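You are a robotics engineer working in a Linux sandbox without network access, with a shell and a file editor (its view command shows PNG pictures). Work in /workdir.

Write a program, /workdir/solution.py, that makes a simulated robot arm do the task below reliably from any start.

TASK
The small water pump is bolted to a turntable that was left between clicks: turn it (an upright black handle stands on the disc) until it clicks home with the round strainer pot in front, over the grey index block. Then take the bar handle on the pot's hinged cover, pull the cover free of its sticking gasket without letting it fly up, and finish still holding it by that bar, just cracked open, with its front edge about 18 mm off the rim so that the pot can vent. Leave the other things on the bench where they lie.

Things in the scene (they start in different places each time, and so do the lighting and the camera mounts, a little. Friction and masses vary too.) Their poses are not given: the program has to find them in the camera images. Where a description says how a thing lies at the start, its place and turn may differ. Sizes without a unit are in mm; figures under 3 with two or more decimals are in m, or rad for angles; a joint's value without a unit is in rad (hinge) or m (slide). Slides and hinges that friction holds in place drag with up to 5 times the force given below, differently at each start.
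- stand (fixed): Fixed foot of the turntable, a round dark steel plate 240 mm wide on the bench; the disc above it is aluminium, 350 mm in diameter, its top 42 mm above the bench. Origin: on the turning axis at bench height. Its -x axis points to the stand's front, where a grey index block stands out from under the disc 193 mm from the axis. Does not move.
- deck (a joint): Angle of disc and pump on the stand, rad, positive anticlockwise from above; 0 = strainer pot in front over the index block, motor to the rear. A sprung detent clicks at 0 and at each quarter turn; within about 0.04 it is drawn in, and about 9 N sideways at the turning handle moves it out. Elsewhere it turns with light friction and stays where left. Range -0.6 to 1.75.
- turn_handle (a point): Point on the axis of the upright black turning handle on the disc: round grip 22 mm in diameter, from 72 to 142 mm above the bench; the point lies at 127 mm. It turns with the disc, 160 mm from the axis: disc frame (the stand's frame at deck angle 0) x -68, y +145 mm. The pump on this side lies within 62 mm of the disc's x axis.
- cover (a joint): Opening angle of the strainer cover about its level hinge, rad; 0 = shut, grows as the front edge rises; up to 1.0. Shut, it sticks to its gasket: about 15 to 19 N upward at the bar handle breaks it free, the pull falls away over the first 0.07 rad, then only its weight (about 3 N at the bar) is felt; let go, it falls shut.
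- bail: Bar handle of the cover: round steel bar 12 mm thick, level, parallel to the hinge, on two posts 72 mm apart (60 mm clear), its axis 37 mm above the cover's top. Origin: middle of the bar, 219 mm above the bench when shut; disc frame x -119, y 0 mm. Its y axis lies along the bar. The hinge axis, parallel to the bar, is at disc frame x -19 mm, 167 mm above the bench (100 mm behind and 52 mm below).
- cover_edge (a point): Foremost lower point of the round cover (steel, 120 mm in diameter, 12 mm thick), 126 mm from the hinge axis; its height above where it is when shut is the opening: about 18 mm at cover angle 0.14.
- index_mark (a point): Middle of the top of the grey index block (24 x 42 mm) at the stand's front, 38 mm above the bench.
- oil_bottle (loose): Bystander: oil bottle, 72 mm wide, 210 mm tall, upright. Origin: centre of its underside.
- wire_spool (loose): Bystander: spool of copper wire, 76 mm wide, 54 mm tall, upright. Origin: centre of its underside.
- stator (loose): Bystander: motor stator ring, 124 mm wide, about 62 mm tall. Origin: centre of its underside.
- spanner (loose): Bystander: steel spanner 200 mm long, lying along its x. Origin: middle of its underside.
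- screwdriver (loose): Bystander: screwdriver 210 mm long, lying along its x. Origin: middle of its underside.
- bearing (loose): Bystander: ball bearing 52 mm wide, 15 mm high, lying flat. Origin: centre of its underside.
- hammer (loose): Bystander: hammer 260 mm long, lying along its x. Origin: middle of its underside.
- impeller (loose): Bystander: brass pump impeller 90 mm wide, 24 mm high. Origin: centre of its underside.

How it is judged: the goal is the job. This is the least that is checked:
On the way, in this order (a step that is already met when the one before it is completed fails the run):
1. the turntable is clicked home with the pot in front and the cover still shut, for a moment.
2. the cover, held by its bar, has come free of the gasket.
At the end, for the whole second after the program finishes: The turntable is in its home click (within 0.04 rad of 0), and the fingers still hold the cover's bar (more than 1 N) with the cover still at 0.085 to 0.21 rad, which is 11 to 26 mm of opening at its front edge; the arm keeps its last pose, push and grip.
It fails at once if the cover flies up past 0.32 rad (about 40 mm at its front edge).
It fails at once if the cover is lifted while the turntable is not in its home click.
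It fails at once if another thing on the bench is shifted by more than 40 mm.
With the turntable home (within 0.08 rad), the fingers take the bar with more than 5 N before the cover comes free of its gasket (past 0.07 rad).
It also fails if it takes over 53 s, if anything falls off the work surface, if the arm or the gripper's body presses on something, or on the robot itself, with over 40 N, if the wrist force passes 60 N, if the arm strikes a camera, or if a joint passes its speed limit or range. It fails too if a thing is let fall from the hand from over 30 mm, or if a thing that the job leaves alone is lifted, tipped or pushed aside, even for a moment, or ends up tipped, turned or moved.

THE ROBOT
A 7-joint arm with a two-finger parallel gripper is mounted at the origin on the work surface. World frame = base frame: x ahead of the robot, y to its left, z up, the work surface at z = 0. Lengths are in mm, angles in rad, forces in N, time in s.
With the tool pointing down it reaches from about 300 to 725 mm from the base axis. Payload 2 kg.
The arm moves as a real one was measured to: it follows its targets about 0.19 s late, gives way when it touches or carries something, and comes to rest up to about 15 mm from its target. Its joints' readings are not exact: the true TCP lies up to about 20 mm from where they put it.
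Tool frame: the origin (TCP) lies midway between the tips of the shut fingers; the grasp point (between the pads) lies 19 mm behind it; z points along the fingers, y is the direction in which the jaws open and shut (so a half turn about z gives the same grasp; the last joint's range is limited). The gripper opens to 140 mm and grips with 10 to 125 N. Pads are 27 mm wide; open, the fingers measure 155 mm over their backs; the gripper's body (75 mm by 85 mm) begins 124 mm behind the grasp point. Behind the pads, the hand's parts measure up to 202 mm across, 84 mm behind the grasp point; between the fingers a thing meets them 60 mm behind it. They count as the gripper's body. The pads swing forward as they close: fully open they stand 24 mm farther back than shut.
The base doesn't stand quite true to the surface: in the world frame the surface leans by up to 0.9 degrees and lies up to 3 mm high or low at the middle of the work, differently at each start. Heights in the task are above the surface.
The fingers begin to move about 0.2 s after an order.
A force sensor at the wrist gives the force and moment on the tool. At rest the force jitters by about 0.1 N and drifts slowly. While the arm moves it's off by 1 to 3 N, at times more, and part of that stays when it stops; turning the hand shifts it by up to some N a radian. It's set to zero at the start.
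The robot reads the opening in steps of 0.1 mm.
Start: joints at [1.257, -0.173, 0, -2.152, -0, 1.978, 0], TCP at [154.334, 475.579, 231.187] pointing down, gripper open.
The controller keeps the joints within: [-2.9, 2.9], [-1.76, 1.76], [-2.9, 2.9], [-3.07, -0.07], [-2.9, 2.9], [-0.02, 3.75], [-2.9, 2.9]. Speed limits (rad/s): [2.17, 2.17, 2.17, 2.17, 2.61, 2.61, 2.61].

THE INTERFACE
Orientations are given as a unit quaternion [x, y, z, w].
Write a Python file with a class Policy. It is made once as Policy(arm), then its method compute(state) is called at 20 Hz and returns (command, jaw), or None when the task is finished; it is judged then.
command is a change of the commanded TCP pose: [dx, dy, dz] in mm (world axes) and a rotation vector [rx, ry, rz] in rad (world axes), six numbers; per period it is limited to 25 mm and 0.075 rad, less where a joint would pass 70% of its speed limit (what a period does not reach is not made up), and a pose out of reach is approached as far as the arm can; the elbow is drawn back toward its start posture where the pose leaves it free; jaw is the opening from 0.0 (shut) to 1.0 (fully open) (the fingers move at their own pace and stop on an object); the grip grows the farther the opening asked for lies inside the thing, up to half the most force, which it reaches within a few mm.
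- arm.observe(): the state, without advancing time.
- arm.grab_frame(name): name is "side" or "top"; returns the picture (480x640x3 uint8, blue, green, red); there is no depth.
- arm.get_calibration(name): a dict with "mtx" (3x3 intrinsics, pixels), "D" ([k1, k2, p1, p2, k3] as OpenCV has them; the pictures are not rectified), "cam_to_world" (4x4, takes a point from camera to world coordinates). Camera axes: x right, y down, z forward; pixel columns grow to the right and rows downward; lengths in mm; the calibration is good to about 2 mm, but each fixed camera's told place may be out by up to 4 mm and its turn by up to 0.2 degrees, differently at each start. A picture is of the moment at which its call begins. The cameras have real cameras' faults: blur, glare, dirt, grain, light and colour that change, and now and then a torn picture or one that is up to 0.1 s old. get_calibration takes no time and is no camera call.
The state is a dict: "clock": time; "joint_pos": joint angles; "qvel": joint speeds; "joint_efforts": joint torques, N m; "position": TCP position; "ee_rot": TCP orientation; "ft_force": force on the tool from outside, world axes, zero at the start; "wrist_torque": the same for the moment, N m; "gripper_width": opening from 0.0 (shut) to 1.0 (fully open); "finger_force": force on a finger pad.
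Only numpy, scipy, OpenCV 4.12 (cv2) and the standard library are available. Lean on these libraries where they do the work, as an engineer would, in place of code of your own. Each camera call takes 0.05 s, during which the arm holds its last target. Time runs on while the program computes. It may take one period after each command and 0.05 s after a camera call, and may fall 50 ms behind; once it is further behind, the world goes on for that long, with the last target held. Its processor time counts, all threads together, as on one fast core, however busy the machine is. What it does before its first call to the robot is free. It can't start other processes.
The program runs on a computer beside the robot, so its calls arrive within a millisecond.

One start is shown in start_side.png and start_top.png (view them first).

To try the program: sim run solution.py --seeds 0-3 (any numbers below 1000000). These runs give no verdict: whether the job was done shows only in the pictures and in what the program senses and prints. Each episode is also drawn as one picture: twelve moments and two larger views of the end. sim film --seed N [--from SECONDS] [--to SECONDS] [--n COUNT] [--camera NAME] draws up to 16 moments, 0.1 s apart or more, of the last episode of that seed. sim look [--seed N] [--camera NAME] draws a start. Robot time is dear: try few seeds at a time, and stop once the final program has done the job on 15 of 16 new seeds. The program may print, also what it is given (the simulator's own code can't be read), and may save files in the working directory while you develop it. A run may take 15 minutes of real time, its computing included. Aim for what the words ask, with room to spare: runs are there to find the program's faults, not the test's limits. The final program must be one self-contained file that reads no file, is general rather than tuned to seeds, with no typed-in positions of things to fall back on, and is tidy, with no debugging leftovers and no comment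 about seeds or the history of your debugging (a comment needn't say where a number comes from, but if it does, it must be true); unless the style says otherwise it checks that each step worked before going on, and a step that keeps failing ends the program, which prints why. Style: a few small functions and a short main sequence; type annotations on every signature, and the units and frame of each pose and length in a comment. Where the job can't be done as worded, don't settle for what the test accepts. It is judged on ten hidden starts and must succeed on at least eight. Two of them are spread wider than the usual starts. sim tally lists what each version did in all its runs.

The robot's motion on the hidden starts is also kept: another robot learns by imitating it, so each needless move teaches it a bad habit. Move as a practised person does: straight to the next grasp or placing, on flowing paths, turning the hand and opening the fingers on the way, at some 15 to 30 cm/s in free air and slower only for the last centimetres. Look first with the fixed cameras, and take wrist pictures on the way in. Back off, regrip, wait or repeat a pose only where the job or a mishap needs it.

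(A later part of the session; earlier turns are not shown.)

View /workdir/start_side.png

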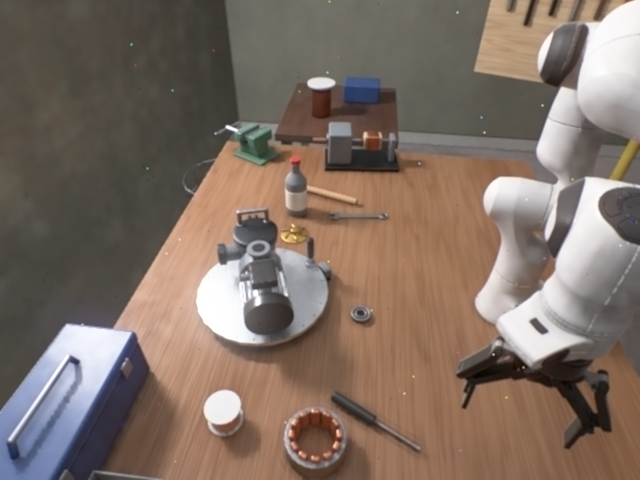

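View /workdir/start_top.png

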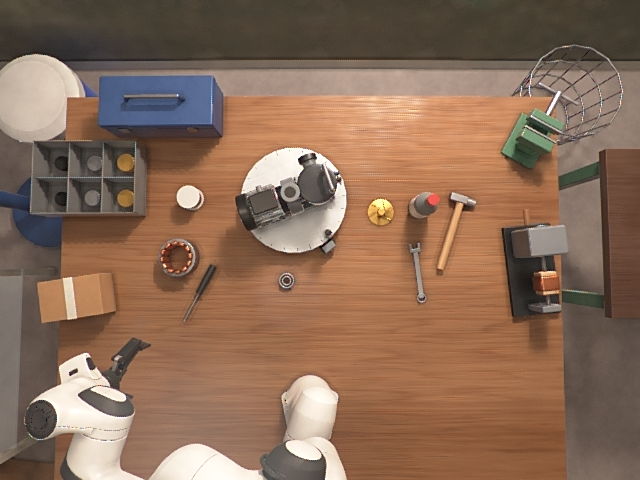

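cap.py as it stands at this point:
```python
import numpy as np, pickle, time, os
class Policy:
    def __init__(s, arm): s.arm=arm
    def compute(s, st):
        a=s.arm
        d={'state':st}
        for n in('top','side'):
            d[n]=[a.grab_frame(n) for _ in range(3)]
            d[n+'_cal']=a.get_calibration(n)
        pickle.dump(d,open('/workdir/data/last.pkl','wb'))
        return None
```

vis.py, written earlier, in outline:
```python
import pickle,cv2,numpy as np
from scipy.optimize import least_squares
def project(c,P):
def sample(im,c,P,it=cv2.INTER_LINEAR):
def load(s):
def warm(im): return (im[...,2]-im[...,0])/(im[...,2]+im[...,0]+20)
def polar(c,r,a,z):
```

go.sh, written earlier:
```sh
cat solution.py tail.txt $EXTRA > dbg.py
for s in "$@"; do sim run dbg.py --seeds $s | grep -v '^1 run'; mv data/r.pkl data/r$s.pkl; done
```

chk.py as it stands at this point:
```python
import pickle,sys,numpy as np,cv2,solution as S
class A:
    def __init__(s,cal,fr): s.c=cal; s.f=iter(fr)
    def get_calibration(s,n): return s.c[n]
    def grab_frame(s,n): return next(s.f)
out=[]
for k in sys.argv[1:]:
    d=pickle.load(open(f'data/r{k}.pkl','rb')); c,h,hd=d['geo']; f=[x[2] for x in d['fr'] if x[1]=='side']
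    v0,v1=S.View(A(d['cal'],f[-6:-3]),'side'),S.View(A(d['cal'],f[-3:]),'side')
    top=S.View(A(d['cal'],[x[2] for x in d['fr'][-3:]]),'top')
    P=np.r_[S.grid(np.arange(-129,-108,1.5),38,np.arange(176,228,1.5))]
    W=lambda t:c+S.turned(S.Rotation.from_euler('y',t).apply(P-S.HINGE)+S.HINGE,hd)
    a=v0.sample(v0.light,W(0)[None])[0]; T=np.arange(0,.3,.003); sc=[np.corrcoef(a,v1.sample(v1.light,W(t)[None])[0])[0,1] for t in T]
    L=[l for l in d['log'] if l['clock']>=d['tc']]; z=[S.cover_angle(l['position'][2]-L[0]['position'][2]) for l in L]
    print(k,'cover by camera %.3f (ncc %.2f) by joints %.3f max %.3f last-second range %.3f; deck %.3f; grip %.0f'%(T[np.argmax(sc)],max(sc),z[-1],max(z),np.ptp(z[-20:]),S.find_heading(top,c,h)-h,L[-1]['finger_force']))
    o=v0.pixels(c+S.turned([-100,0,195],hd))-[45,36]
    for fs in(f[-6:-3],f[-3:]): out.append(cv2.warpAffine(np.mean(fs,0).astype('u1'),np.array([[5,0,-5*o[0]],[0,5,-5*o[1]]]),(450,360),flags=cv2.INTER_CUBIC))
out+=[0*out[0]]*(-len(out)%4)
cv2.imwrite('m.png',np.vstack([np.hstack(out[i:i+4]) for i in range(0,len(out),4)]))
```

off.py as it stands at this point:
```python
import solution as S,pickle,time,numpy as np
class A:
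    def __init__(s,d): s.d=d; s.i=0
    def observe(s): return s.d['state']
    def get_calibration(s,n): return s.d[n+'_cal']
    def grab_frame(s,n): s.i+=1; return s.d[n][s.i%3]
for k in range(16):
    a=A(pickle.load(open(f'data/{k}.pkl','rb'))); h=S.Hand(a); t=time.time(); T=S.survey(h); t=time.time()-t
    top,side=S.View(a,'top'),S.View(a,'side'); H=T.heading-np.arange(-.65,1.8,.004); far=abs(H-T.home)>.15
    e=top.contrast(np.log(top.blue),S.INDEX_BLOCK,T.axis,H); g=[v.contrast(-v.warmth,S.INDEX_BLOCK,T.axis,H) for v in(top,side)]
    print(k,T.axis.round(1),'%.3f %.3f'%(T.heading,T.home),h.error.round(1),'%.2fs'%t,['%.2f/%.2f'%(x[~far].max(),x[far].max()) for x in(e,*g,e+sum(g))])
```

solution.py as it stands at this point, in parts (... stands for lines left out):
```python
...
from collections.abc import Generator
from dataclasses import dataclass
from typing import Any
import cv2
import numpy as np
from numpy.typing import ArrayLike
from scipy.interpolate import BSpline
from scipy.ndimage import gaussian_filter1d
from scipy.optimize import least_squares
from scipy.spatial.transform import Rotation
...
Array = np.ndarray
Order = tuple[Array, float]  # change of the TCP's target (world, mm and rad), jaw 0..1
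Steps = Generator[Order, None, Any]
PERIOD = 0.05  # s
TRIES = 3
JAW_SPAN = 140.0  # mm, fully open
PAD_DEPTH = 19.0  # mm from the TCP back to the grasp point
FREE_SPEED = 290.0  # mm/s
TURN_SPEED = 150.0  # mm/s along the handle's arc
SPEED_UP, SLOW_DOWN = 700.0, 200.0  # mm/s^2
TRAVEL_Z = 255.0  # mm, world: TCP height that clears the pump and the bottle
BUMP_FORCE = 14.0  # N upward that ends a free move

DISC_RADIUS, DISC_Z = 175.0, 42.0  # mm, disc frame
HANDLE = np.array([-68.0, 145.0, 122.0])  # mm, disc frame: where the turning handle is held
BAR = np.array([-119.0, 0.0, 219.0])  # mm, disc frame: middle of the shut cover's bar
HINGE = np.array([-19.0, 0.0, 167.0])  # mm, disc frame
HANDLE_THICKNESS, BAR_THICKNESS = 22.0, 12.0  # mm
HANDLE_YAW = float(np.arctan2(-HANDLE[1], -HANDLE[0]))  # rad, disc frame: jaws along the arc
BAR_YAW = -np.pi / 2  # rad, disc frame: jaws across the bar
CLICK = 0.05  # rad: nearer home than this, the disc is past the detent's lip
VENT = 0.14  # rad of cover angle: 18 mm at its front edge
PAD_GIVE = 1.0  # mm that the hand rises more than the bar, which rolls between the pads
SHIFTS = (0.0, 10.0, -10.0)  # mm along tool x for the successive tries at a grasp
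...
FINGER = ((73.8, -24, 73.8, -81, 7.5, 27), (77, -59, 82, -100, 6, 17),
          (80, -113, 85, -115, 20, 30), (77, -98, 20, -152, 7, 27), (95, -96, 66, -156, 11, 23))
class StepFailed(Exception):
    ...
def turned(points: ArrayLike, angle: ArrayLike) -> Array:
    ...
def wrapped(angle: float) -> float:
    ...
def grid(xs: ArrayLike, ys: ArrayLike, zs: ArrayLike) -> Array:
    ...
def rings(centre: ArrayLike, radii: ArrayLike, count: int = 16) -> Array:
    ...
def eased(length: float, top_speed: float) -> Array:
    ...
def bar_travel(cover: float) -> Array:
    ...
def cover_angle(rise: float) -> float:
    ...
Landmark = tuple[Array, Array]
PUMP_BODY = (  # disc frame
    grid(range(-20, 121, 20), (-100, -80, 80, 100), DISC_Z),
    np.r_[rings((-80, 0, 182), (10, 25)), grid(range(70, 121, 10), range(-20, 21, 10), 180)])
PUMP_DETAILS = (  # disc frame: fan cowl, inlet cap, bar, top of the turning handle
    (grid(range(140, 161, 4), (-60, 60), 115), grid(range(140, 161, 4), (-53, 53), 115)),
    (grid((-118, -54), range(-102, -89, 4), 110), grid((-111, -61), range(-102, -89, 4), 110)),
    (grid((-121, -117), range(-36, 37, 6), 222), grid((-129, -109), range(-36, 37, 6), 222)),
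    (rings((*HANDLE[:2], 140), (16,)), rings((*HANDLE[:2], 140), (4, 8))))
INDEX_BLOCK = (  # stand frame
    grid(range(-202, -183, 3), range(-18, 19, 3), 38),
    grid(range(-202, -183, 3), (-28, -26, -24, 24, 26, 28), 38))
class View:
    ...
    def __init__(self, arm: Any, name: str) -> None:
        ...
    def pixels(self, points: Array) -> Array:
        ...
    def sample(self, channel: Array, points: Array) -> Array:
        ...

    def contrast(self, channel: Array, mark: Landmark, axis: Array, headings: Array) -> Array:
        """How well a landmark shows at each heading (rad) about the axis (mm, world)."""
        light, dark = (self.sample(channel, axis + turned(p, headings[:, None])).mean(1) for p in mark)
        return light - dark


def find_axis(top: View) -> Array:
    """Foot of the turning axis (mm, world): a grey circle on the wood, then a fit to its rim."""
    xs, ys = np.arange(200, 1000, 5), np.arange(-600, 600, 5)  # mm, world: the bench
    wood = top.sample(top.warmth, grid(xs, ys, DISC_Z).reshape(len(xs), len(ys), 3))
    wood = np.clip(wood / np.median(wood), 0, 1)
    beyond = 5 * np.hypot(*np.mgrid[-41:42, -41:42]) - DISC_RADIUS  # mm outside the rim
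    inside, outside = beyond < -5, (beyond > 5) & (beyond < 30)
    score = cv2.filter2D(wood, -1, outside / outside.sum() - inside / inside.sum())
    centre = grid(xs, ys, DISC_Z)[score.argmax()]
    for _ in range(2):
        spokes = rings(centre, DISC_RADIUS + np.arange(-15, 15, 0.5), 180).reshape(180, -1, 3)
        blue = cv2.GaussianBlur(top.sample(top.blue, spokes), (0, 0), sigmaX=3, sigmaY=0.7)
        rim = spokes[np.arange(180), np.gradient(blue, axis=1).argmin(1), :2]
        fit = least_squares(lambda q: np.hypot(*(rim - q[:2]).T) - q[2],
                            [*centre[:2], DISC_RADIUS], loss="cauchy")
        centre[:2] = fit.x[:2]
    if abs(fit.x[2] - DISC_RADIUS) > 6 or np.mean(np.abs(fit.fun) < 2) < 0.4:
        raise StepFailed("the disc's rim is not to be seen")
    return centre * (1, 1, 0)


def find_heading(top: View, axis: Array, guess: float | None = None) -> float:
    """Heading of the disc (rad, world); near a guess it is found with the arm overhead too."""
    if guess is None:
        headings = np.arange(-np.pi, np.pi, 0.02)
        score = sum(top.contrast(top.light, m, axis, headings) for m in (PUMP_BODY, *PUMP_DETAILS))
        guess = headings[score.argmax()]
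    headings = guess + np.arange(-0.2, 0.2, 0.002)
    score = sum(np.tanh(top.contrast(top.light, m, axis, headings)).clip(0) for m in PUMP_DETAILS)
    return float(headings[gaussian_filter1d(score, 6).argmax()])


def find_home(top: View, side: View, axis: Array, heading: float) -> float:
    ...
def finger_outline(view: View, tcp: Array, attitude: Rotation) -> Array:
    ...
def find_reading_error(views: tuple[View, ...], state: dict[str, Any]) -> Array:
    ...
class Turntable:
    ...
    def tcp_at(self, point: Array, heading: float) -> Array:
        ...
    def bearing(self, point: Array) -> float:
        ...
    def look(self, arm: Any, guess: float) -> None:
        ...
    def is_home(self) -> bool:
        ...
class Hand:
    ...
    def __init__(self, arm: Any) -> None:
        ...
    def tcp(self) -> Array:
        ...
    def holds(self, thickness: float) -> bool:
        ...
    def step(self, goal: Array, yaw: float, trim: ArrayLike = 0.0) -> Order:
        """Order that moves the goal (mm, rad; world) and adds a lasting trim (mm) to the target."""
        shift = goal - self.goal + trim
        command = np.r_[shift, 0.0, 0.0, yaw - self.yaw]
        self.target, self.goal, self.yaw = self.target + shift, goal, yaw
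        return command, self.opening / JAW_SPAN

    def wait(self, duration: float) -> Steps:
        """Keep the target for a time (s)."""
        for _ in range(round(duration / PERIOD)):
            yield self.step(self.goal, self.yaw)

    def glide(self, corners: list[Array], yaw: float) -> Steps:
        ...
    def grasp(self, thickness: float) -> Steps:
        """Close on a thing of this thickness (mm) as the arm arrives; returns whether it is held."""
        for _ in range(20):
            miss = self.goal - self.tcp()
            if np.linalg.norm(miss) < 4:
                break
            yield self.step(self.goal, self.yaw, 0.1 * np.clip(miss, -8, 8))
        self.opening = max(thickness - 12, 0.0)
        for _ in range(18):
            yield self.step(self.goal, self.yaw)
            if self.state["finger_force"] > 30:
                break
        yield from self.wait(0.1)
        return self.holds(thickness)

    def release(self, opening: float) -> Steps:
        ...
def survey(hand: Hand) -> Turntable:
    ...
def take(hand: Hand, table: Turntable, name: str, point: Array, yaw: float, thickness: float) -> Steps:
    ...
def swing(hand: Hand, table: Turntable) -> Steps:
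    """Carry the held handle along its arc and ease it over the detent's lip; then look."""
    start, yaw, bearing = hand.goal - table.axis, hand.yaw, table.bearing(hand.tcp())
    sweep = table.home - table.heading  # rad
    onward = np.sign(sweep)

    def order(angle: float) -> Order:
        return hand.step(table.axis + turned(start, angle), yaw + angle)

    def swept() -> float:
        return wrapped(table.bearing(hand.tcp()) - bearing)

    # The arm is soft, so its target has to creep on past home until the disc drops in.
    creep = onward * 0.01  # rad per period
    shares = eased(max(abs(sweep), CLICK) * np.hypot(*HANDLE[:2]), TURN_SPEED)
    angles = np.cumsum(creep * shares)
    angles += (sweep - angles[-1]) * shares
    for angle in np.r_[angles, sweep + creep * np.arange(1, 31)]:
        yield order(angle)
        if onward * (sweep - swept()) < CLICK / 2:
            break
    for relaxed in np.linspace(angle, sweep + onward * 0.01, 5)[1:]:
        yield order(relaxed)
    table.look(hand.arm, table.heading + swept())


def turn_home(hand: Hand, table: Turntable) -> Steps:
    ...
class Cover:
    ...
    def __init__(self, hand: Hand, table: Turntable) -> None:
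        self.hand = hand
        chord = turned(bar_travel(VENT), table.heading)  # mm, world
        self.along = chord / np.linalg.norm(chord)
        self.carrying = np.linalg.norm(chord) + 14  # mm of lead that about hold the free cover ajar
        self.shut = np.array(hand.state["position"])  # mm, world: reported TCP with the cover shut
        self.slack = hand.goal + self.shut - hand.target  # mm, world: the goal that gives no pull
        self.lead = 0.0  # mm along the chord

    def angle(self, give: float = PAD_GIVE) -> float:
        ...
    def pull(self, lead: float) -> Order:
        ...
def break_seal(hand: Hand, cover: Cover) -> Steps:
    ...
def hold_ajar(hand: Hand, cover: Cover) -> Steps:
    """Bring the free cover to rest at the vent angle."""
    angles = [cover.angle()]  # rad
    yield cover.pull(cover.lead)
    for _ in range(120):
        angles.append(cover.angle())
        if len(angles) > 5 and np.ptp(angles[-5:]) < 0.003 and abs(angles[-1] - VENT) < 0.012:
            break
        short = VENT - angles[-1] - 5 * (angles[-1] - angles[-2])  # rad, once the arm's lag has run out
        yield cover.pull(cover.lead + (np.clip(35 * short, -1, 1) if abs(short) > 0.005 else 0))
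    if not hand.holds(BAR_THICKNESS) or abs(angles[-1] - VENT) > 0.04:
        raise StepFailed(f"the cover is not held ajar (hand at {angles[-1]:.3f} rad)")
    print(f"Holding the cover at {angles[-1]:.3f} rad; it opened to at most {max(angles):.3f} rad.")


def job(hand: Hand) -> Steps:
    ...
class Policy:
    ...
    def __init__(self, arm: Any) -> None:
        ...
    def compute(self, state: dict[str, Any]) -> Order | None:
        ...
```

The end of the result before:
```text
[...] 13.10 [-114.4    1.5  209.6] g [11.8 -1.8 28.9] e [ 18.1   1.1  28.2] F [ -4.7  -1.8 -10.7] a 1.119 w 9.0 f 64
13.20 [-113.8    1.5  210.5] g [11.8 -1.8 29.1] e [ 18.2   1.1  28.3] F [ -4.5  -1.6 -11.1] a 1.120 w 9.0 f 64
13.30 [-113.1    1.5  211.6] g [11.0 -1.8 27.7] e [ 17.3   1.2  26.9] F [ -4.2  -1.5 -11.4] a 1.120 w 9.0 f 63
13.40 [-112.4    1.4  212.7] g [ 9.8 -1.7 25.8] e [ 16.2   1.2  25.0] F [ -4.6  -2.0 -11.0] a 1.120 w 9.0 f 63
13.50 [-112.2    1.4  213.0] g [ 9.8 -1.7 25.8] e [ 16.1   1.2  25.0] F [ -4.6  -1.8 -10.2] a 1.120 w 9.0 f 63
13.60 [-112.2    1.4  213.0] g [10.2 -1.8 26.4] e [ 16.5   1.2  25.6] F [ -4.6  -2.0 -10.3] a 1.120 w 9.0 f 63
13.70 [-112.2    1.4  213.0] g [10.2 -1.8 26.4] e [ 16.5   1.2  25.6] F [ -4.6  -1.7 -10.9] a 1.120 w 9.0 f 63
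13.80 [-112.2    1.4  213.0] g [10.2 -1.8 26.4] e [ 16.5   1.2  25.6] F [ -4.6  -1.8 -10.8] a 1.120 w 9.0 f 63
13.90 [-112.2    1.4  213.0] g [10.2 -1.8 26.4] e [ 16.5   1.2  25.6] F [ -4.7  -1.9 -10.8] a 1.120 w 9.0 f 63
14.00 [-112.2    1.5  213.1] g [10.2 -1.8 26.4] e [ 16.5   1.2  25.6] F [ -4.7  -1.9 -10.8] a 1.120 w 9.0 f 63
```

```bash
cd /workdir; python3 - <<'E'
s=open('solution.py').read()
def rep(a,b):
    global s
    assert s.count(a)==1,a; s=s.replace(a,b)
rep('''            miss = self.goal - self.tcp()
            if np.linalg.norm(miss) < 4:
                break
            yield self.step(self.goal, self.yaw, 0.1 * np.clip(miss, -8, 8))
        self.opening = max(thickness - 12, 0.0)
        for _ in range(18):
''','''            if np.all(np.abs(turned(self.goal - self.tcp(), -self.yaw)) < ARRIVED):
                break
            yield self.close_in()
        self.opening = max(thickness - 12, 0.0)
        for _ in range(3):  # the fingers have not begun to move yet
            yield self.close_in()
        for _ in range(15):
''')
rep('''    def wait(self''','''    def close_in(self) -> Order:
        """Order that trims out part of what still lies between the TCP and its goal."""
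        return self.step(self.goal, self.yaw, 0.15 * np.clip(self.goal - self.tcp(), -5, 5))

    def wait(self''')
rep("BUMP_FORCE =","ARRIVED = (4.0, 8.0, 6.0)  # mm, tool frame: near enough to close the fingers\nBUMP_FORCE =")
rep("CLICK / 2:","CLICK / 4:"); rep("sweep + onward * 0.01, 5","sweep + onward * 0.02, 5")
rep("norm(chord) + 14","norm(chord) + 20")
rep("        yield cover.pull(cover.lead + (np.clip(35 * short, -1, 1) if abs(short) > 0.005 else 0))",
"        change = np.clip(35 * short, -4 if angles[-1] > VENT else -0.5, 1.5)  # mm\n        yield cover.pull(cover.lead + (change if abs(short) > 0.005 else 0))")
open('solution.py','w').write(s)
E
cat > zz.py <<'E'
import pickle,sys,numpy as np,solution as S
for k in sys.argv[1:]:
    d=pickle.load(open(f'data/r{k}.pkl','rb')); L=[l for l in d['log'] if l['clock']>=d['tc']]; z=np.array([S.cover_angle(l['position'][2]-L[0]['position'][2]) for l in L]); print(k,*(z[z>.01][:-17]*1000).round().astype(int))
E
bash go.sh 20 21 22; python3 chk.py 20 21 22; python3 zz.py 20 21 22
cat > inj.txt <<'E'
_sv=survey
def survey(h):
    t=_sv(h); h.error=h.error+[19,0,0]; h.goal=h.tcp(); return t
E
EXTRA=inj.txt bash go.sh 12; python3 chk.py 12
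```

```text
seed 20: ran (15.95 s)
  peaks (forces smoothed over 0.04 s; joint_speed as a share of its limit): {'wrist_N': 14.8, 'joint_speed': 0.41}
  printed:
    The turntable stands +1.21 rad from home.
      look t=4.75 seen-guess 0.004
      look t=7.25 seen-guess 0.016
    Turned to -0.002 rad from home.
      look t=10.40 seen-guess 0.010
      bar grasp miss (disc) [-2.5  0.7 -1.1] err [-8.5  2.  -7.5] [ 645. -104.    0.] 0.24
    The gasket gave at 14 N.
    Holding the cover at 0.142 rad; it opened to at most 0.143 rad.
seed 20 drawn, picture: /workdir/pics/film_25_20.png
seed 21: ran (14.35 s)
  peaks (forces smoothed over 0.04 s; joint_speed as a share of its limit): {'wrist_N': 13.38, 'joint_speed': 0.29}
  printed:
    The turntable stands +0.69 rad from home.
      look t=3.85 seen-guess 0.002
      look t=6.00 seen-guess 0.018
    Turned to +0.000 rad from home.
      look t=9.10 seen-guess 0.004
      bar grasp miss (disc) [ 7.7 -2.1 -0.8] err [0.5 3.3 1.5] [612. 101.   0.] -0.31
    The gasket gave at 12 N.
    Holding the cover at 0.136 rad; it opened to at most 0.136 rad.
seed 21 drawn, picture: /workdir/pics/film_26_21.png
seed 22: ran (15.35 s)
  peaks (forces smoothed over 0.04 s; joint_speed as a share of its limit): {'wrist_N': 13.38, 'joint_speed': 0.36}
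  printed:
    The turntable stands +0.88 rad from home.
      look t=4.35 seen-guess -0.002
      look t=6.60 seen-guess 0.032
    Turned to -0.005 rad from home.
      look t=9.95 seen-guess 0.010
      bar grasp miss (disc) [ 5.   0.2 -1.4] err [-6.1  4.3 -1.5] [713.  42.   0.] 0.25
    The gasket gave at 13 N.
    Holding the cover at 0.141 rad; it opened to at most 0.141 rad.
seed 22 drawn, picture: /workdir/pics/film_27_22.png
20 cover by camera 0.138 (ncc 0.95) by joints 0.153 max 0.154 last-second range 0.000; deck 0.014; grip 63
21 cover by camera 0.135 (ncc 0.95) by joints 0.147 max 0.147 last-second range 0.000; deck 0.010; grip 61
22 cover by camera 0.138 (ncc 0.96) by joints 0.152 max 0.152 last-second range 0.000; deck 0.004; grip 61
20 10 18 32 54 81 104 111 111 111 111 111 112 112 112 114 117 123 130 138 146 151 154 154 154 153 153 153
21 13 24 42 66 94 113 118 117 117 116 117 117 117 118 120 124 128 134 139 144 146 147 147 147 147 147 147
22 11 20 36 61 91 113 119 119 119 119 119 119 119 119 121 124 127 132 137 143 148 151 152 152 152 152 152 151
seed 12: ran (20.1 s, 0.05 s of it while the program computed)
  peaks (forces smoothed over 0.04 s; joint_speed as a share of its limit): {'wrist_N': 15.09, 'joint_speed': 0.38}
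  printed:
    The turntable stands +1.30 rad from home.
      look t=4.85 seen-guess 0.010
    Missed the turning handle.
      look t=7.90 seen-guess 0.006
      look t=10.30 seen-guess 0.140
    Turned to +0.090 rad from home.
      look t=11.40 seen-guess 0.000
    Turned to -0.015 rad from home.
      look t=14.50 seen-guess 0.016
      bar grasp miss (disc) [21.   0.9  3.5] err [16.2  3.8 -3. ] [690.  12.   0.] -0.19
    The gasket gave at 12 N.
    Holding the cover at 0.134 rad; it opened to at most 0.134 rad.
seed 12 drawn, picture: /workdir/pics/film_28_12.png
12 cover by camera 0.147 (ncc 0.86) by joints 0.145 max 0.145 last-second range 0.001; deck 0.000; grip 62
```

```bash
cd /workdir; sim run solution.py --seeds 1000-1007 | grep -v drawn
```

```text
seed 1000: ran (13.75 s)
  peaks (forces smoothed over 0.04 s; joint_speed as a share of its limit): {'wrist_N': 14.87, 'joint_speed': 0.35}
  printed:
    The turntable stands +0.88 rad from home.
    Turned to -0.014 rad from home.
    The gasket gave at 14 N.
    Holding the cover at 0.142 rad; it opened to at most 0.142 rad.
seed 1001: ran (14.45 s)
  peaks (forces smoothed over 0.04 s; joint_speed as a share of its limit): {'wrist_N': 13.85, 'joint_speed': 0.39}
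  printed:
    Poor view: the disc's rim is not to be seen.
    The turntable stands +0.97 rad from home.
    Turned to -0.015 rad from home.
    The gasket gave at 13 N.
    Holding the cover at 0.142 rad; it opened to at most 0.142 rad.
seed 1002: ran (13.9 s)
  peaks (forces smoothed over 0.04 s; joint_speed as a share of its limit): {'wrist_N': 15.26, 'joint_speed': 0.31}
  printed:
    The turntable stands +0.77 rad from home.
    Turned to -0.015 rad from home.
    The gasket gave at 14 N.
    Holding the cover at 0.143 rad; it opened to at most 0.143 rad.
seed 1003: ran (14.45 s)
  peaks (forces smoothed over 0.04 s; joint_speed as a share of its limit): {'wrist_N': 15.5, 'joint_speed': 0.42}
  printed:
    The turntable stands +1.04 rad from home.
    Turned to -0.012 rad from home.
    The gasket gave at 14 N.
    Holding the cover at 0.148 rad; it opened to at most 0.148 rad.
seed 1004: ran (13.6 s)
  peaks (forces smoothed over 0.04 s; joint_speed as a share of its limit): {'wrist_N': 15.24, 'joint_speed': 0.28}
  printed:
    The turntable stands +0.53 rad from home.
    Turned to -0.026 rad from home.
    The gasket gave at 14 N.
    Holding the cover at 0.140 rad; it opened to at most 0.140 rad.
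seed 1005: ran (13.6 s)
  peaks (forces smoothed over 0.04 s; joint_speed as a share of its limit): {'wrist_N': 14.31, 'joint_speed': 0.3}
  printed:
    The turntable stands +0.58 rad from home.
    Turned to -0.018 rad from home.
    The gasket gave at 14 N.
    Holding the cover at 0.133 rad; it opened to at most 0.133 rad.
seed 1006: ran (13.55 s)
  peaks (forces smoothed over 0.04 s; joint_speed as a share of its limit): {'wrist_N': 14.72, 'joint_speed': 0.31}
  printed:
    The turntable stands +0.78 rad from home.
    Turned to -0.014 rad from home.
    The gasket gave at 14 N.
    Holding the cover at 0.147 rad; it opened to at most 0.147 rad.
seed 1007: ran (14.15 s)
  peaks (forces smoothed over 0.04 s; joint_speed as a share of its limit): {'wrist_N': 17.09, 'joint_speed': 0.34}
  printed:
    The turntable stands +1.07 rad from home.
    Turned to -0.012 rad from home.
    The gasket gave at 16 N.
    Holding the cover at 0.151 rad; it opened to at most 0.151 rad.
8 run
```

```bash
cd /workdir; sim run cap.py --seeds 1001 >/dev/null; mv data/last.pkl data/1001.pkl; python3 - <<'E'
from vis import *
d=load(1001); print(disc(d['top_m'],d['top_cal']))
for f in d['top']: print(disc(f.astype('f4'),d['top_cal']))
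cv2.imwrite('m.png',np.vstack([np.hstack(d['top'][:2]),np.hstack([d['top'][2],d['side'][0]])]))
E
```

View /workdir/m.png

```text
(array([1000.4547727,  437.4238671]), np.float64(171.08812156338738), np.float32(0.5225573), np.float64(0.2111111111111111))
(array([998.91770418, 440.78951246]), np.float64(168.88118640573973), np.float32(0.52271694), np.float64(0.2))
(array([622.22031733, -42.78985036]), np.float64(174.5659956399158), np.float32(0.5237829), np.float64(0.8388888888888889))
(array([622.24649552, -42.84566576]), np.float64(174.55895257581588), np.float32(0.52845854), np.float64(0.8277777777777777))
```

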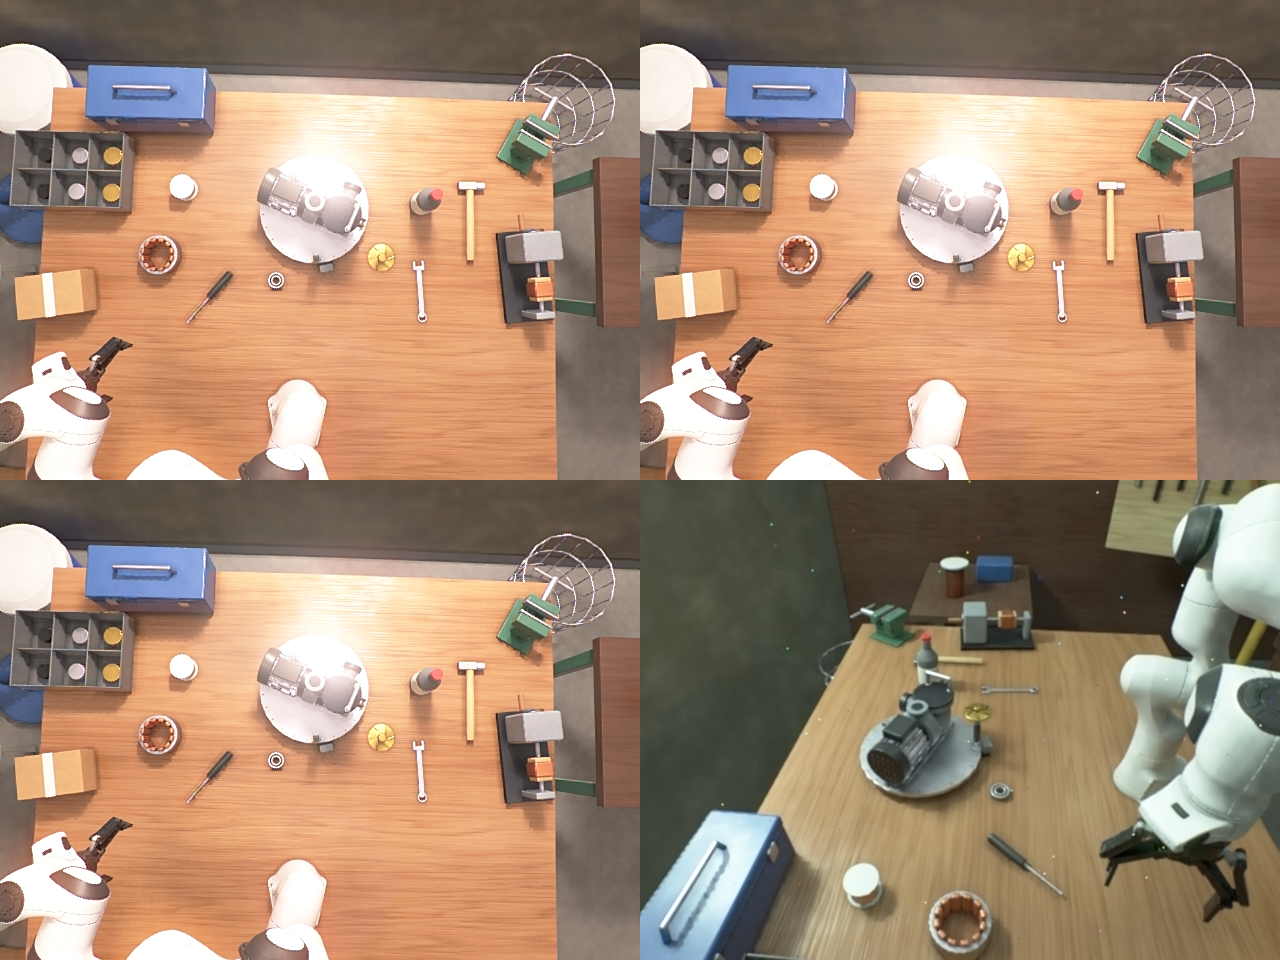

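```bash
cd /workdir; python3 - <<'E'
s=open('solution.py').read()
i,j=s.index('def find_axis'),s.index('def find_heading')
s=s[:i]+'''def fit_rim(top: View, centre: Array) -> tuple[float, Array]:
    """Fit the disc's rim near a centre (mm, world); returns the share of it seen, and its centre."""
    for _ in range(3):
        spokes = rings(centre, DISC_RADIUS + np.arange(-18, 18, 0.5), 180).reshape(180, -1, 3)
        blue = cv2.GaussianBlur(top.sample(top.blue, spokes), (0, 0), sigmaX=3, sigmaY=0.7)
        rim = spokes[np.arange(180), np.gradient(blue, axis=1).argmin(1), :2]
        fit = least_squares(lambda q: np.hypot(*(rim - q[:2]).T) - q[2],
                            [*centre[:2], DISC_RADIUS], loss="cauchy", max_nfev=20)
        centre = np.r_[fit.x[:2], DISC_Z]
    seen = np.mean(np.abs(fit.fun) < 2) if abs(fit.x[2] - DISC_RADIUS) < 6 else 0
    return float(seen), centre


def find_axis(top: View) -> Array:
    """Foot of the turning axis (mm, world): the grey patch on the wood that has the disc's rim."""
    xs, ys = np.arange(200, 1000, 5), np.arange(-600, 600, 5)  # mm, world: the bench
    places = grid(xs, ys, DISC_Z).reshape(len(xs), len(ys), 3)
    wood = top.sample(top.warmth, places)
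    wood = np.clip(wood / np.median(wood), 0, 1)
    beyond = 5 * np.hypot(*np.mgrid[-41:42, -41:42]) - DISC_RADIUS  # mm outside the rim
    inside, outside = np.abs(beyond + 18) < 15, np.abs(beyond - 18) < 12
    score = cv2.filter2D(wood, -1, outside / outside.sum() - inside / inside.sum(),
                         borderType=cv2.BORDER_REPLICATE)
    peaks = score == cv2.dilate(score, np.ones((15, 15), np.uint8))
    candidates = places[peaks][np.argsort(-score[peaks])[:4]]
    seen, centre = max((fit_rim(top, place) for place in candidates), key=lambda fit: fit[0])
    if seen < 0.4:
        raise StepFailed("the disc's rim is not to be seen")
    return centre * (1, 1, 0)


'''+s[j:]
open('solution.py','w').write(s)
E
cat > st.py <<'E'
import solution as S,pickle,time,numpy as np
class A:
    def __init__(s,d,f=None): s.d=d; s.i=0; s.f=f
    def observe(s): return s.d['state']
    def get_calibration(s,n): return s.d[n+'_cal']
    def grab_frame(s,n):
        s.i+=1; im=s.d[n][s.i%3]; return s.f(im).clip(0,255).astype('u1') if s.f and n=='top' else im
rng=np.random.default_rng(0); Y,X=np.mgrid[:480,:640]
for k in [*range(16),1001]:
    d=pickle.load(open(f'data/{k}.pkl','rb')); t=time.time(); T=S.survey(S.Hand(A(d))); t=time.time()-t; o=[]
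    u=S.View(A(d),'top').pixels(T.axis)
    for j in range(6):
        p=u+rng.uniform(-65,65,2); G=np.exp(-((X-p[0])**2+(Y-p[1])**2)/2/(60 if j%2 else 22)**2)[...,None]
        try:
            U=S.survey(S.Hand(A(d,(lambda im:im+90*G) if j%2 else (lambda im:im*(1-.8*G)+130*.8*G))))
            o.append('%.0f/%.0f/%.0f'%(np.linalg.norm(U.axis-T.axis),1e3*abs(U.heading-T.heading),1e3*abs(U.home-T.home)))
        except S.StepFailed: o.append('FAIL')
    print(k,T.axis.round(1),'%.3f %.3f %.2fs'%(T.heading,T.home,t),*o)
E
python3 st.py
```

```text
0 [649.7 -88.7   0. ] 0.502 -0.440 0.12s 0/0/0 0/0/4 0/0/0 0/0/4 0/0/0 0/0/0
1 [630.2  40.2   0. ] 0.986 0.452 0.10s 0/0/0 0/2/2 0/0/0 0/2/2 0/2/2 0/2/2
2 [652.4 -79.6   0. ] 0.684 -0.282 0.09s 0/0/0 0/0/0 0/0/0 0/0/0 0/2/2 0/0/0
3 [666.6 -72.3   0. ] 1.016 0.238 0.10s 0/2/2 0/0/0 0/0/0 1/0/0 0/2/2 0/2/2
4 [627.8 -39.2   0. ] 0.380 -0.570 0.09s 0/0/0 0/0/0 0/0/0 0/2/2 0/0/4 0/2/2
5 [634.1  58.    0. ] 0.884 -0.338 0.09s 0/2/2 0/2/2 0/0/4 0/0/0 0/2/2 0/2/2
6 [694.9  56.    0. ] 1.104 -0.274 0.09s 0/2/6 0/0/0 0/2/6 0/0/4 0/2/2 0/0/4
7 [654.7 128.2   0. ] 0.434 -0.396 0.09s 0/2/6 0/0/4 0/4/0 0/0/4 0/2/2 0/0/4
8 [616.3 185.3   0. ] 1.338 0.420 0.09s 0/2/2 0/2/2 0/2/2 0/2/2 0/4/0 0/4/0
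9 [ 701.1 -132.3    0. ] 0.996 0.374 0.09s 0/0/0 1/2/2 0/0/0 1/4/8 0/0/0 1/2/6
10 [660.  -87.8   0. ] 0.476 -0.154 0.10s 0/0/0 0/0/0 0/2/2 0/0/0 0/0/0 0/2/2
11 [684.9  43.9   0. ] 0.780 -0.338 0.09s 0/0/0 1/2/2 0/0/0 1/4/4 0/0/0 1/2/2
12 [689.9  11.6   0. ] 1.112 -0.186 0.09s 0/2/6 0/2/2 0/2/2 0/2/2 0/0/0 0/2/2
13 [697.4  90.3   0. ] 1.368 0.214 0.09s 0/2/2 0/2/2 0/2/2 0/2/2 0/0/0 0/4/0
14 [655.2 100.7   0. ] 1.868 0.686 0.09s 0/0/0 0/0/0 0/0/0 0/2/2 0/0/0 0/2/2
15 [641.  37.   0.] 0.682 -0.060 0.09s 0/0/0 0/0/0 0/0/0 0/0/0 0/0/0 0/0/0
1001 [622.3 -42.8   0. ] 1.192 0.222 0.09s 0/0/0 1/2/2 0/0/0 1/2/6 0/0/0 0/2/2
```

```bash
cd /workdir; sim run solution.py --seeds 2000-2007 > f1.txt; grep -v -e drawn -e printed f1.txt; if ! grep -q -e Stopped -e Poor -e Missed f1.txt; then sim run solution.py --seeds 2008-2015 > f2.txt; grep -v -e drawn -e printed f2.txt; fi; sim tally | tail -4
python3 - <<'E'
import cv2,glob,numpy as np
o=[]
for s in range(2000,2016):
    for f in glob.glob(f'pics/film_*_{s}.png'):
        I=cv2.imread(f); o.append(np.hstack([cv2.resize(I[780:960,200:360],(200,225),interpolation=cv2.INTER_CUBIC),cv2.resize(I[835:1005,755:965],(278,225),interpolation=cv2.INTER_CUBIC)]))
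cv2.imwrite('m.png',np.vstack([np.hstack(o[i:i+4]) for i in range(0,len(o),4)]))
E
```

View /workdir/m.png

```text
seed 2000: ran (13.17 s, 0.07 s of it while the program computed)
  peaks (forces smoothed over 0.04 s; joint_speed as a share of its limit): {'wrist_N': 13.6, 'joint_speed': 0.35}
    The turntable stands +0.65 rad from home.
    Turned to -0.011 rad from home.
    The gasket gave at 13 N.
    Holding the cover at 0.134 rad; it opened to at most 0.134 rad.
seed 2001: ran (14.32 s, 0.07 s of it while the program computed)
  peaks (forces smoothed over 0.04 s; joint_speed as a share of its limit): {'wrist_N': 14.05, 'joint_speed': 0.38}
    The turntable stands +1.33 rad from home.
    Turned to -0.002 rad from home.
    The gasket gave at 13 N.
    Holding the cover at 0.137 rad; it opened to at most 0.137 rad.
seed 2002: ran (13.26 s, 0.06 s of it while the program computed)
  peaks (forces smoothed over 0.04 s; joint_speed as a share of its limit): {'wrist_N': 14.85, 'joint_speed': 0.34}
    The turntable stands +0.66 rad from home.
    Turned to -0.005 rad from home.
    The gasket gave at 14 N.
    Holding the cover at 0.145 rad; it opened to at most 0.145 rad.
seed 2003: ran (14.21 s, 0.06 s of it while the program computed)
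  peaks (forces smoothed over 0.04 s; joint_speed as a share of its limit): {'wrist_N': 14.87, 'joint_speed': 0.34}
    The turntable stands +1.07 rad from home.
    Turned to -0.004 rad from home.
    The gasket gave at 13 N.
    Holding the cover at 0.139 rad; it opened to at most 0.139 rad.
seed 2004: ran (13.81 s, 0.06 s of it while the program computed)
  peaks (forces smoothed over 0.04 s; joint_speed as a share of its limit): {'wrist_N': 14.28, 'joint_speed': 0.36}
    The turntable stands +0.79 rad from home.
    Turned to -0.008 rad from home.
    The gasket gave at 13 N.
    Holding the cover at 0.138 rad; it opened to at most 0.138 rad.
seed 2005: ran (14.01 s, 0.06 s of it while the program computed)
  peaks (forces smoothed over 0.04 s; joint_speed as a share of its limit): {'wrist_N': 13.92, 'joint_speed': 0.4}
    The turntable stands +1.29 rad from home.
    Turned to -0.014 rad from home.
    The gasket gave at 13 N.
    Holding the cover at 0.139 rad; it opened to at most 0.139 rad.
seed 2006: ran (14.15 s, 0.05 s of it while the program computed)
  peaks (forces smoothed over 0.04 s; joint_speed as a share of its limit): {'wrist_N': 14.49, 'joint_speed': 0.38}
    The turntable stands +1.23 rad from home.
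    Turned to -0.005 rad from home.
    The gasket gave at 14 N.
    Holding the cover at 0.144 rad; it opened to at most 0.144 rad.
seed 2007: ran (14.41 s, 0.06 s of it while the program computed)
  peaks (forces smoothed over 0.04 s; joint_speed as a share of its limit): {'wrist_N': 15.92, 'joint_speed': 0.38}
    The turntable stands +1.33 rad from home.
    Turned to -0.006 rad from home.
    The gasket gave at 13 N.
    Holding the cover at 0.141 rad; it opened to at most 0.141 rad.
8 run
seed 2008: ran (13.96 s, 0.06 s of it while the program computed)
  peaks (forces smoothed over 0.04 s; joint_speed as a share of its limit): {'wrist_N': 16.48, 'joint_speed': 0.32}
    The turntable stands +0.85 rad from home.
    Turned to -0.003 rad from home.
    The gasket gave at 15 N.
    Holding the cover at 0.152 rad; it opened to at most 0.152 rad.
seed 2009: ran (13.16 s, 0.06 s of it while the program computed)
  peaks (forces smoothed over 0.04 s; joint_speed as a share of its limit): {'wrist_N': 14.32, 'joint_speed': 0.25}
    The turntable stands +0.58 rad from home.
    Turned to -0.004 rad from home.
    The gasket gave at 13 N.
    Holding the cover at 0.136 rad; it opened to at most 0.136 rad.
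seed 2010: ran (14.22 s, 0.07 s of it while the program computed)
  peaks (forces smoothed over 0.04 s; joint_speed as a share of its limit): {'wrist_N': 13.2, 'joint_speed': 0.38}
    The turntable stands +1.22 rad from home.
    Turned to -0.002 rad from home.
    The gasket gave at 12 N.
    Holding the cover at 0.135 rad; it opened to at most 0.136 rad.
seed 2011: ran (14.12 s, 0.07 s of it while the program computed)
  peaks (forces smoothed over 0.04 s; joint_speed as a share of its limit): {'wrist_N': 14.28, 'joint_speed': 0.31}
    The turntable stands +0.77 rad from home.
    Turned to -0.006 rad from home.
    The gasket gave at 13 N.
    Holding the cover at 0.140 rad; it opened to at most 0.141 rad.
seed 2012: ran (13.77 s, 0.07 s of it while the program computed)
  peaks (forces smoothed over 0.04 s; joint_speed as a share of its limit): {'wrist_N': 13.66, 'joint_speed': 0.3}
    The turntable stands +0.69 rad from home.
    Turned to -0.011 rad from home.
    The gasket gave at 13 N.
    Holding the cover at 0.143 rad; it opened to at most 0.143 rad.
seed 2013: ran (14.67 s, 0.07 s of it while the program computed)
  peaks (forces smoothed over 0.04 s; joint_speed as a share of its limit): {'wrist_N': 14.56, 'joint_speed': 0.38}
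    The turntable stands +1.40 rad from home.
    Turned to -0.000 rad from home.
    The gasket gave at 14 N.
    Holding the cover at 0.139 rad; it opened to at most 0.139 rad.
seed 2014: ran (13.96 s, 0.06 s of it while the program computed)
  peaks (forces smoothed over 0.04 s; joint_speed as a share of its limit): {'wrist_N': 14.64, 'joint_speed': 0.36}
    The turntable stands +0.88 rad from home.
    Turned to -0.011 rad from home.
    The gasket gave at 14 N.
    Holding the cover at 0.139 rad; it opened to at most 0.139 rad.
seed 2015: ran (14.66 s, 0.06 s of it while the program computed)
  peaks (forces smoothed over 0.04 s; joint_speed as a share of its limit): {'wrist_N': 16.78, 'joint_speed': 0.4}
    The turntable stands +0.93 rad from home.
    Turned to -0.006 rad from home.
    The gasket gave at 16 N.
    Holding the cover at 0.149 rad; it opened to at most 0.149 rad.
8 run
version 6, dbg.py: 3 runs, on seeds 20-22; peak wrist force 15 N, highest fall 0 mm, largest shift of a thing to be left alone 0 mm
version 7, dbg.py: 1 runs, on seeds 12; peak wrist force 15 N, highest fall 0 mm, largest shift of a thing to be left alone 0 mm
version 8, solution.py: 8 runs, on seeds 1000-1007; peak wrist force 17 N, highest fall 0 mm, largest shift of a thing to be left alone 0 mm
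version 9, solution.py as it stands: 16 runs, on seeds 2000-2015; peak wrist force 17 N, highest fall 0 mm, largest shift of a thing to be left alone 0 mm
```

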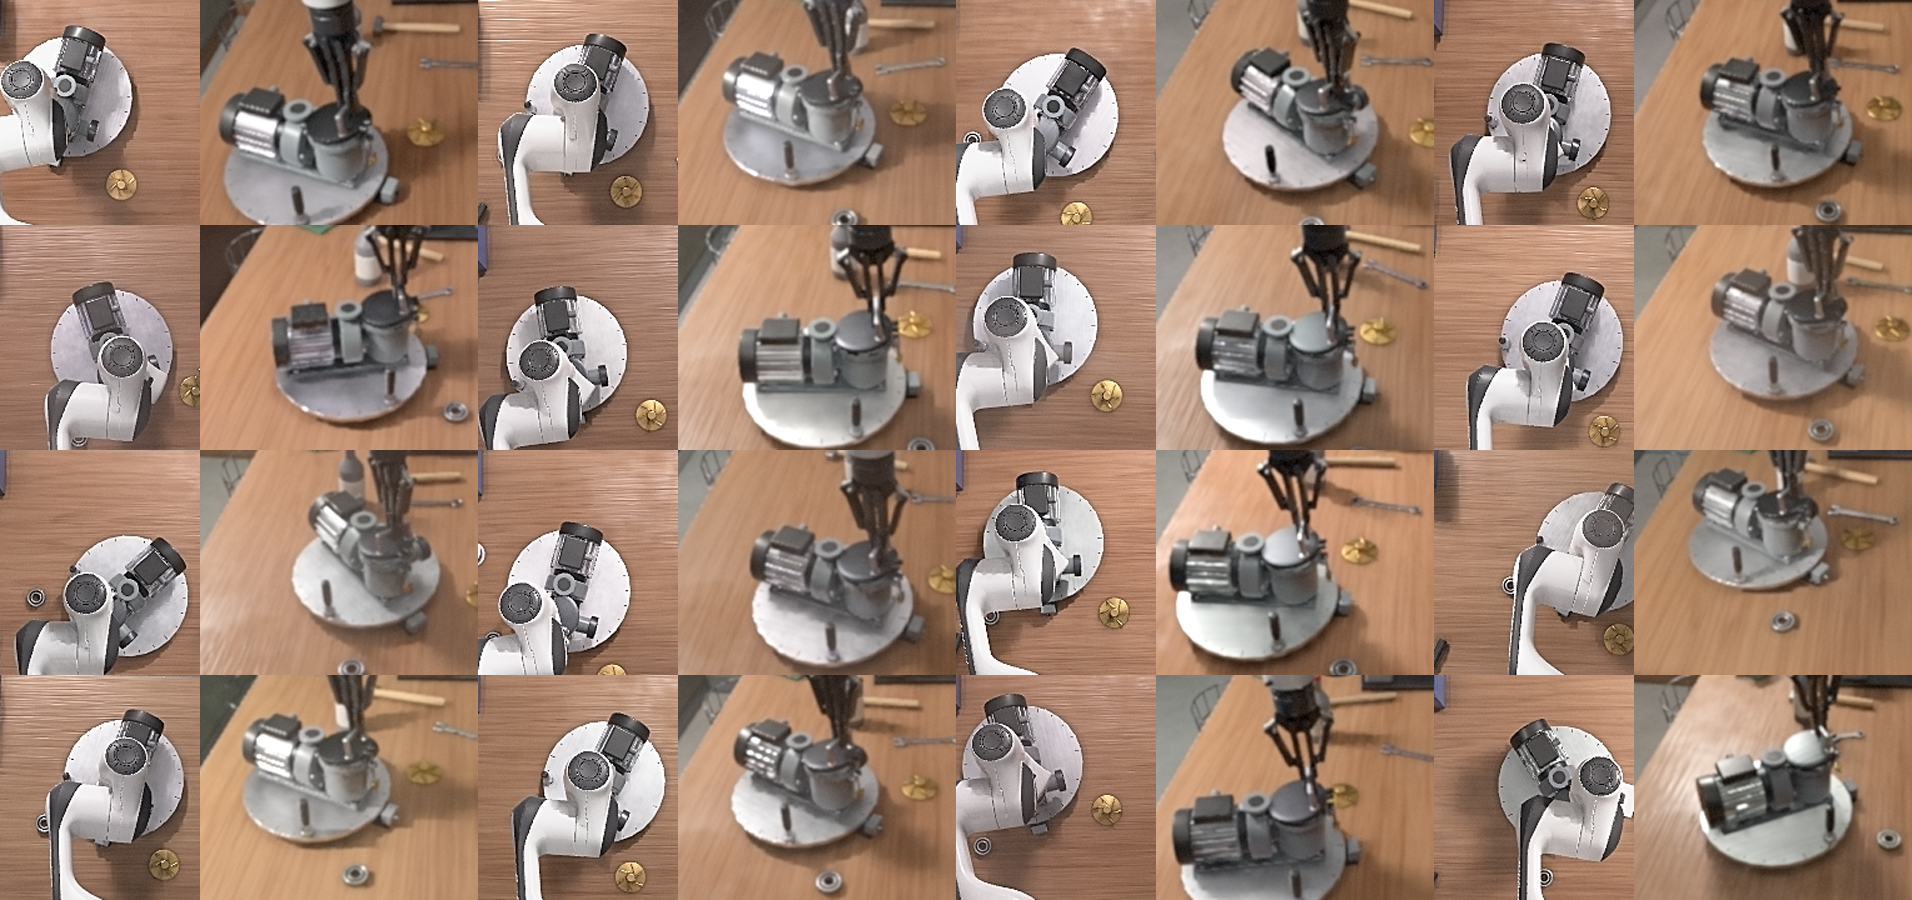

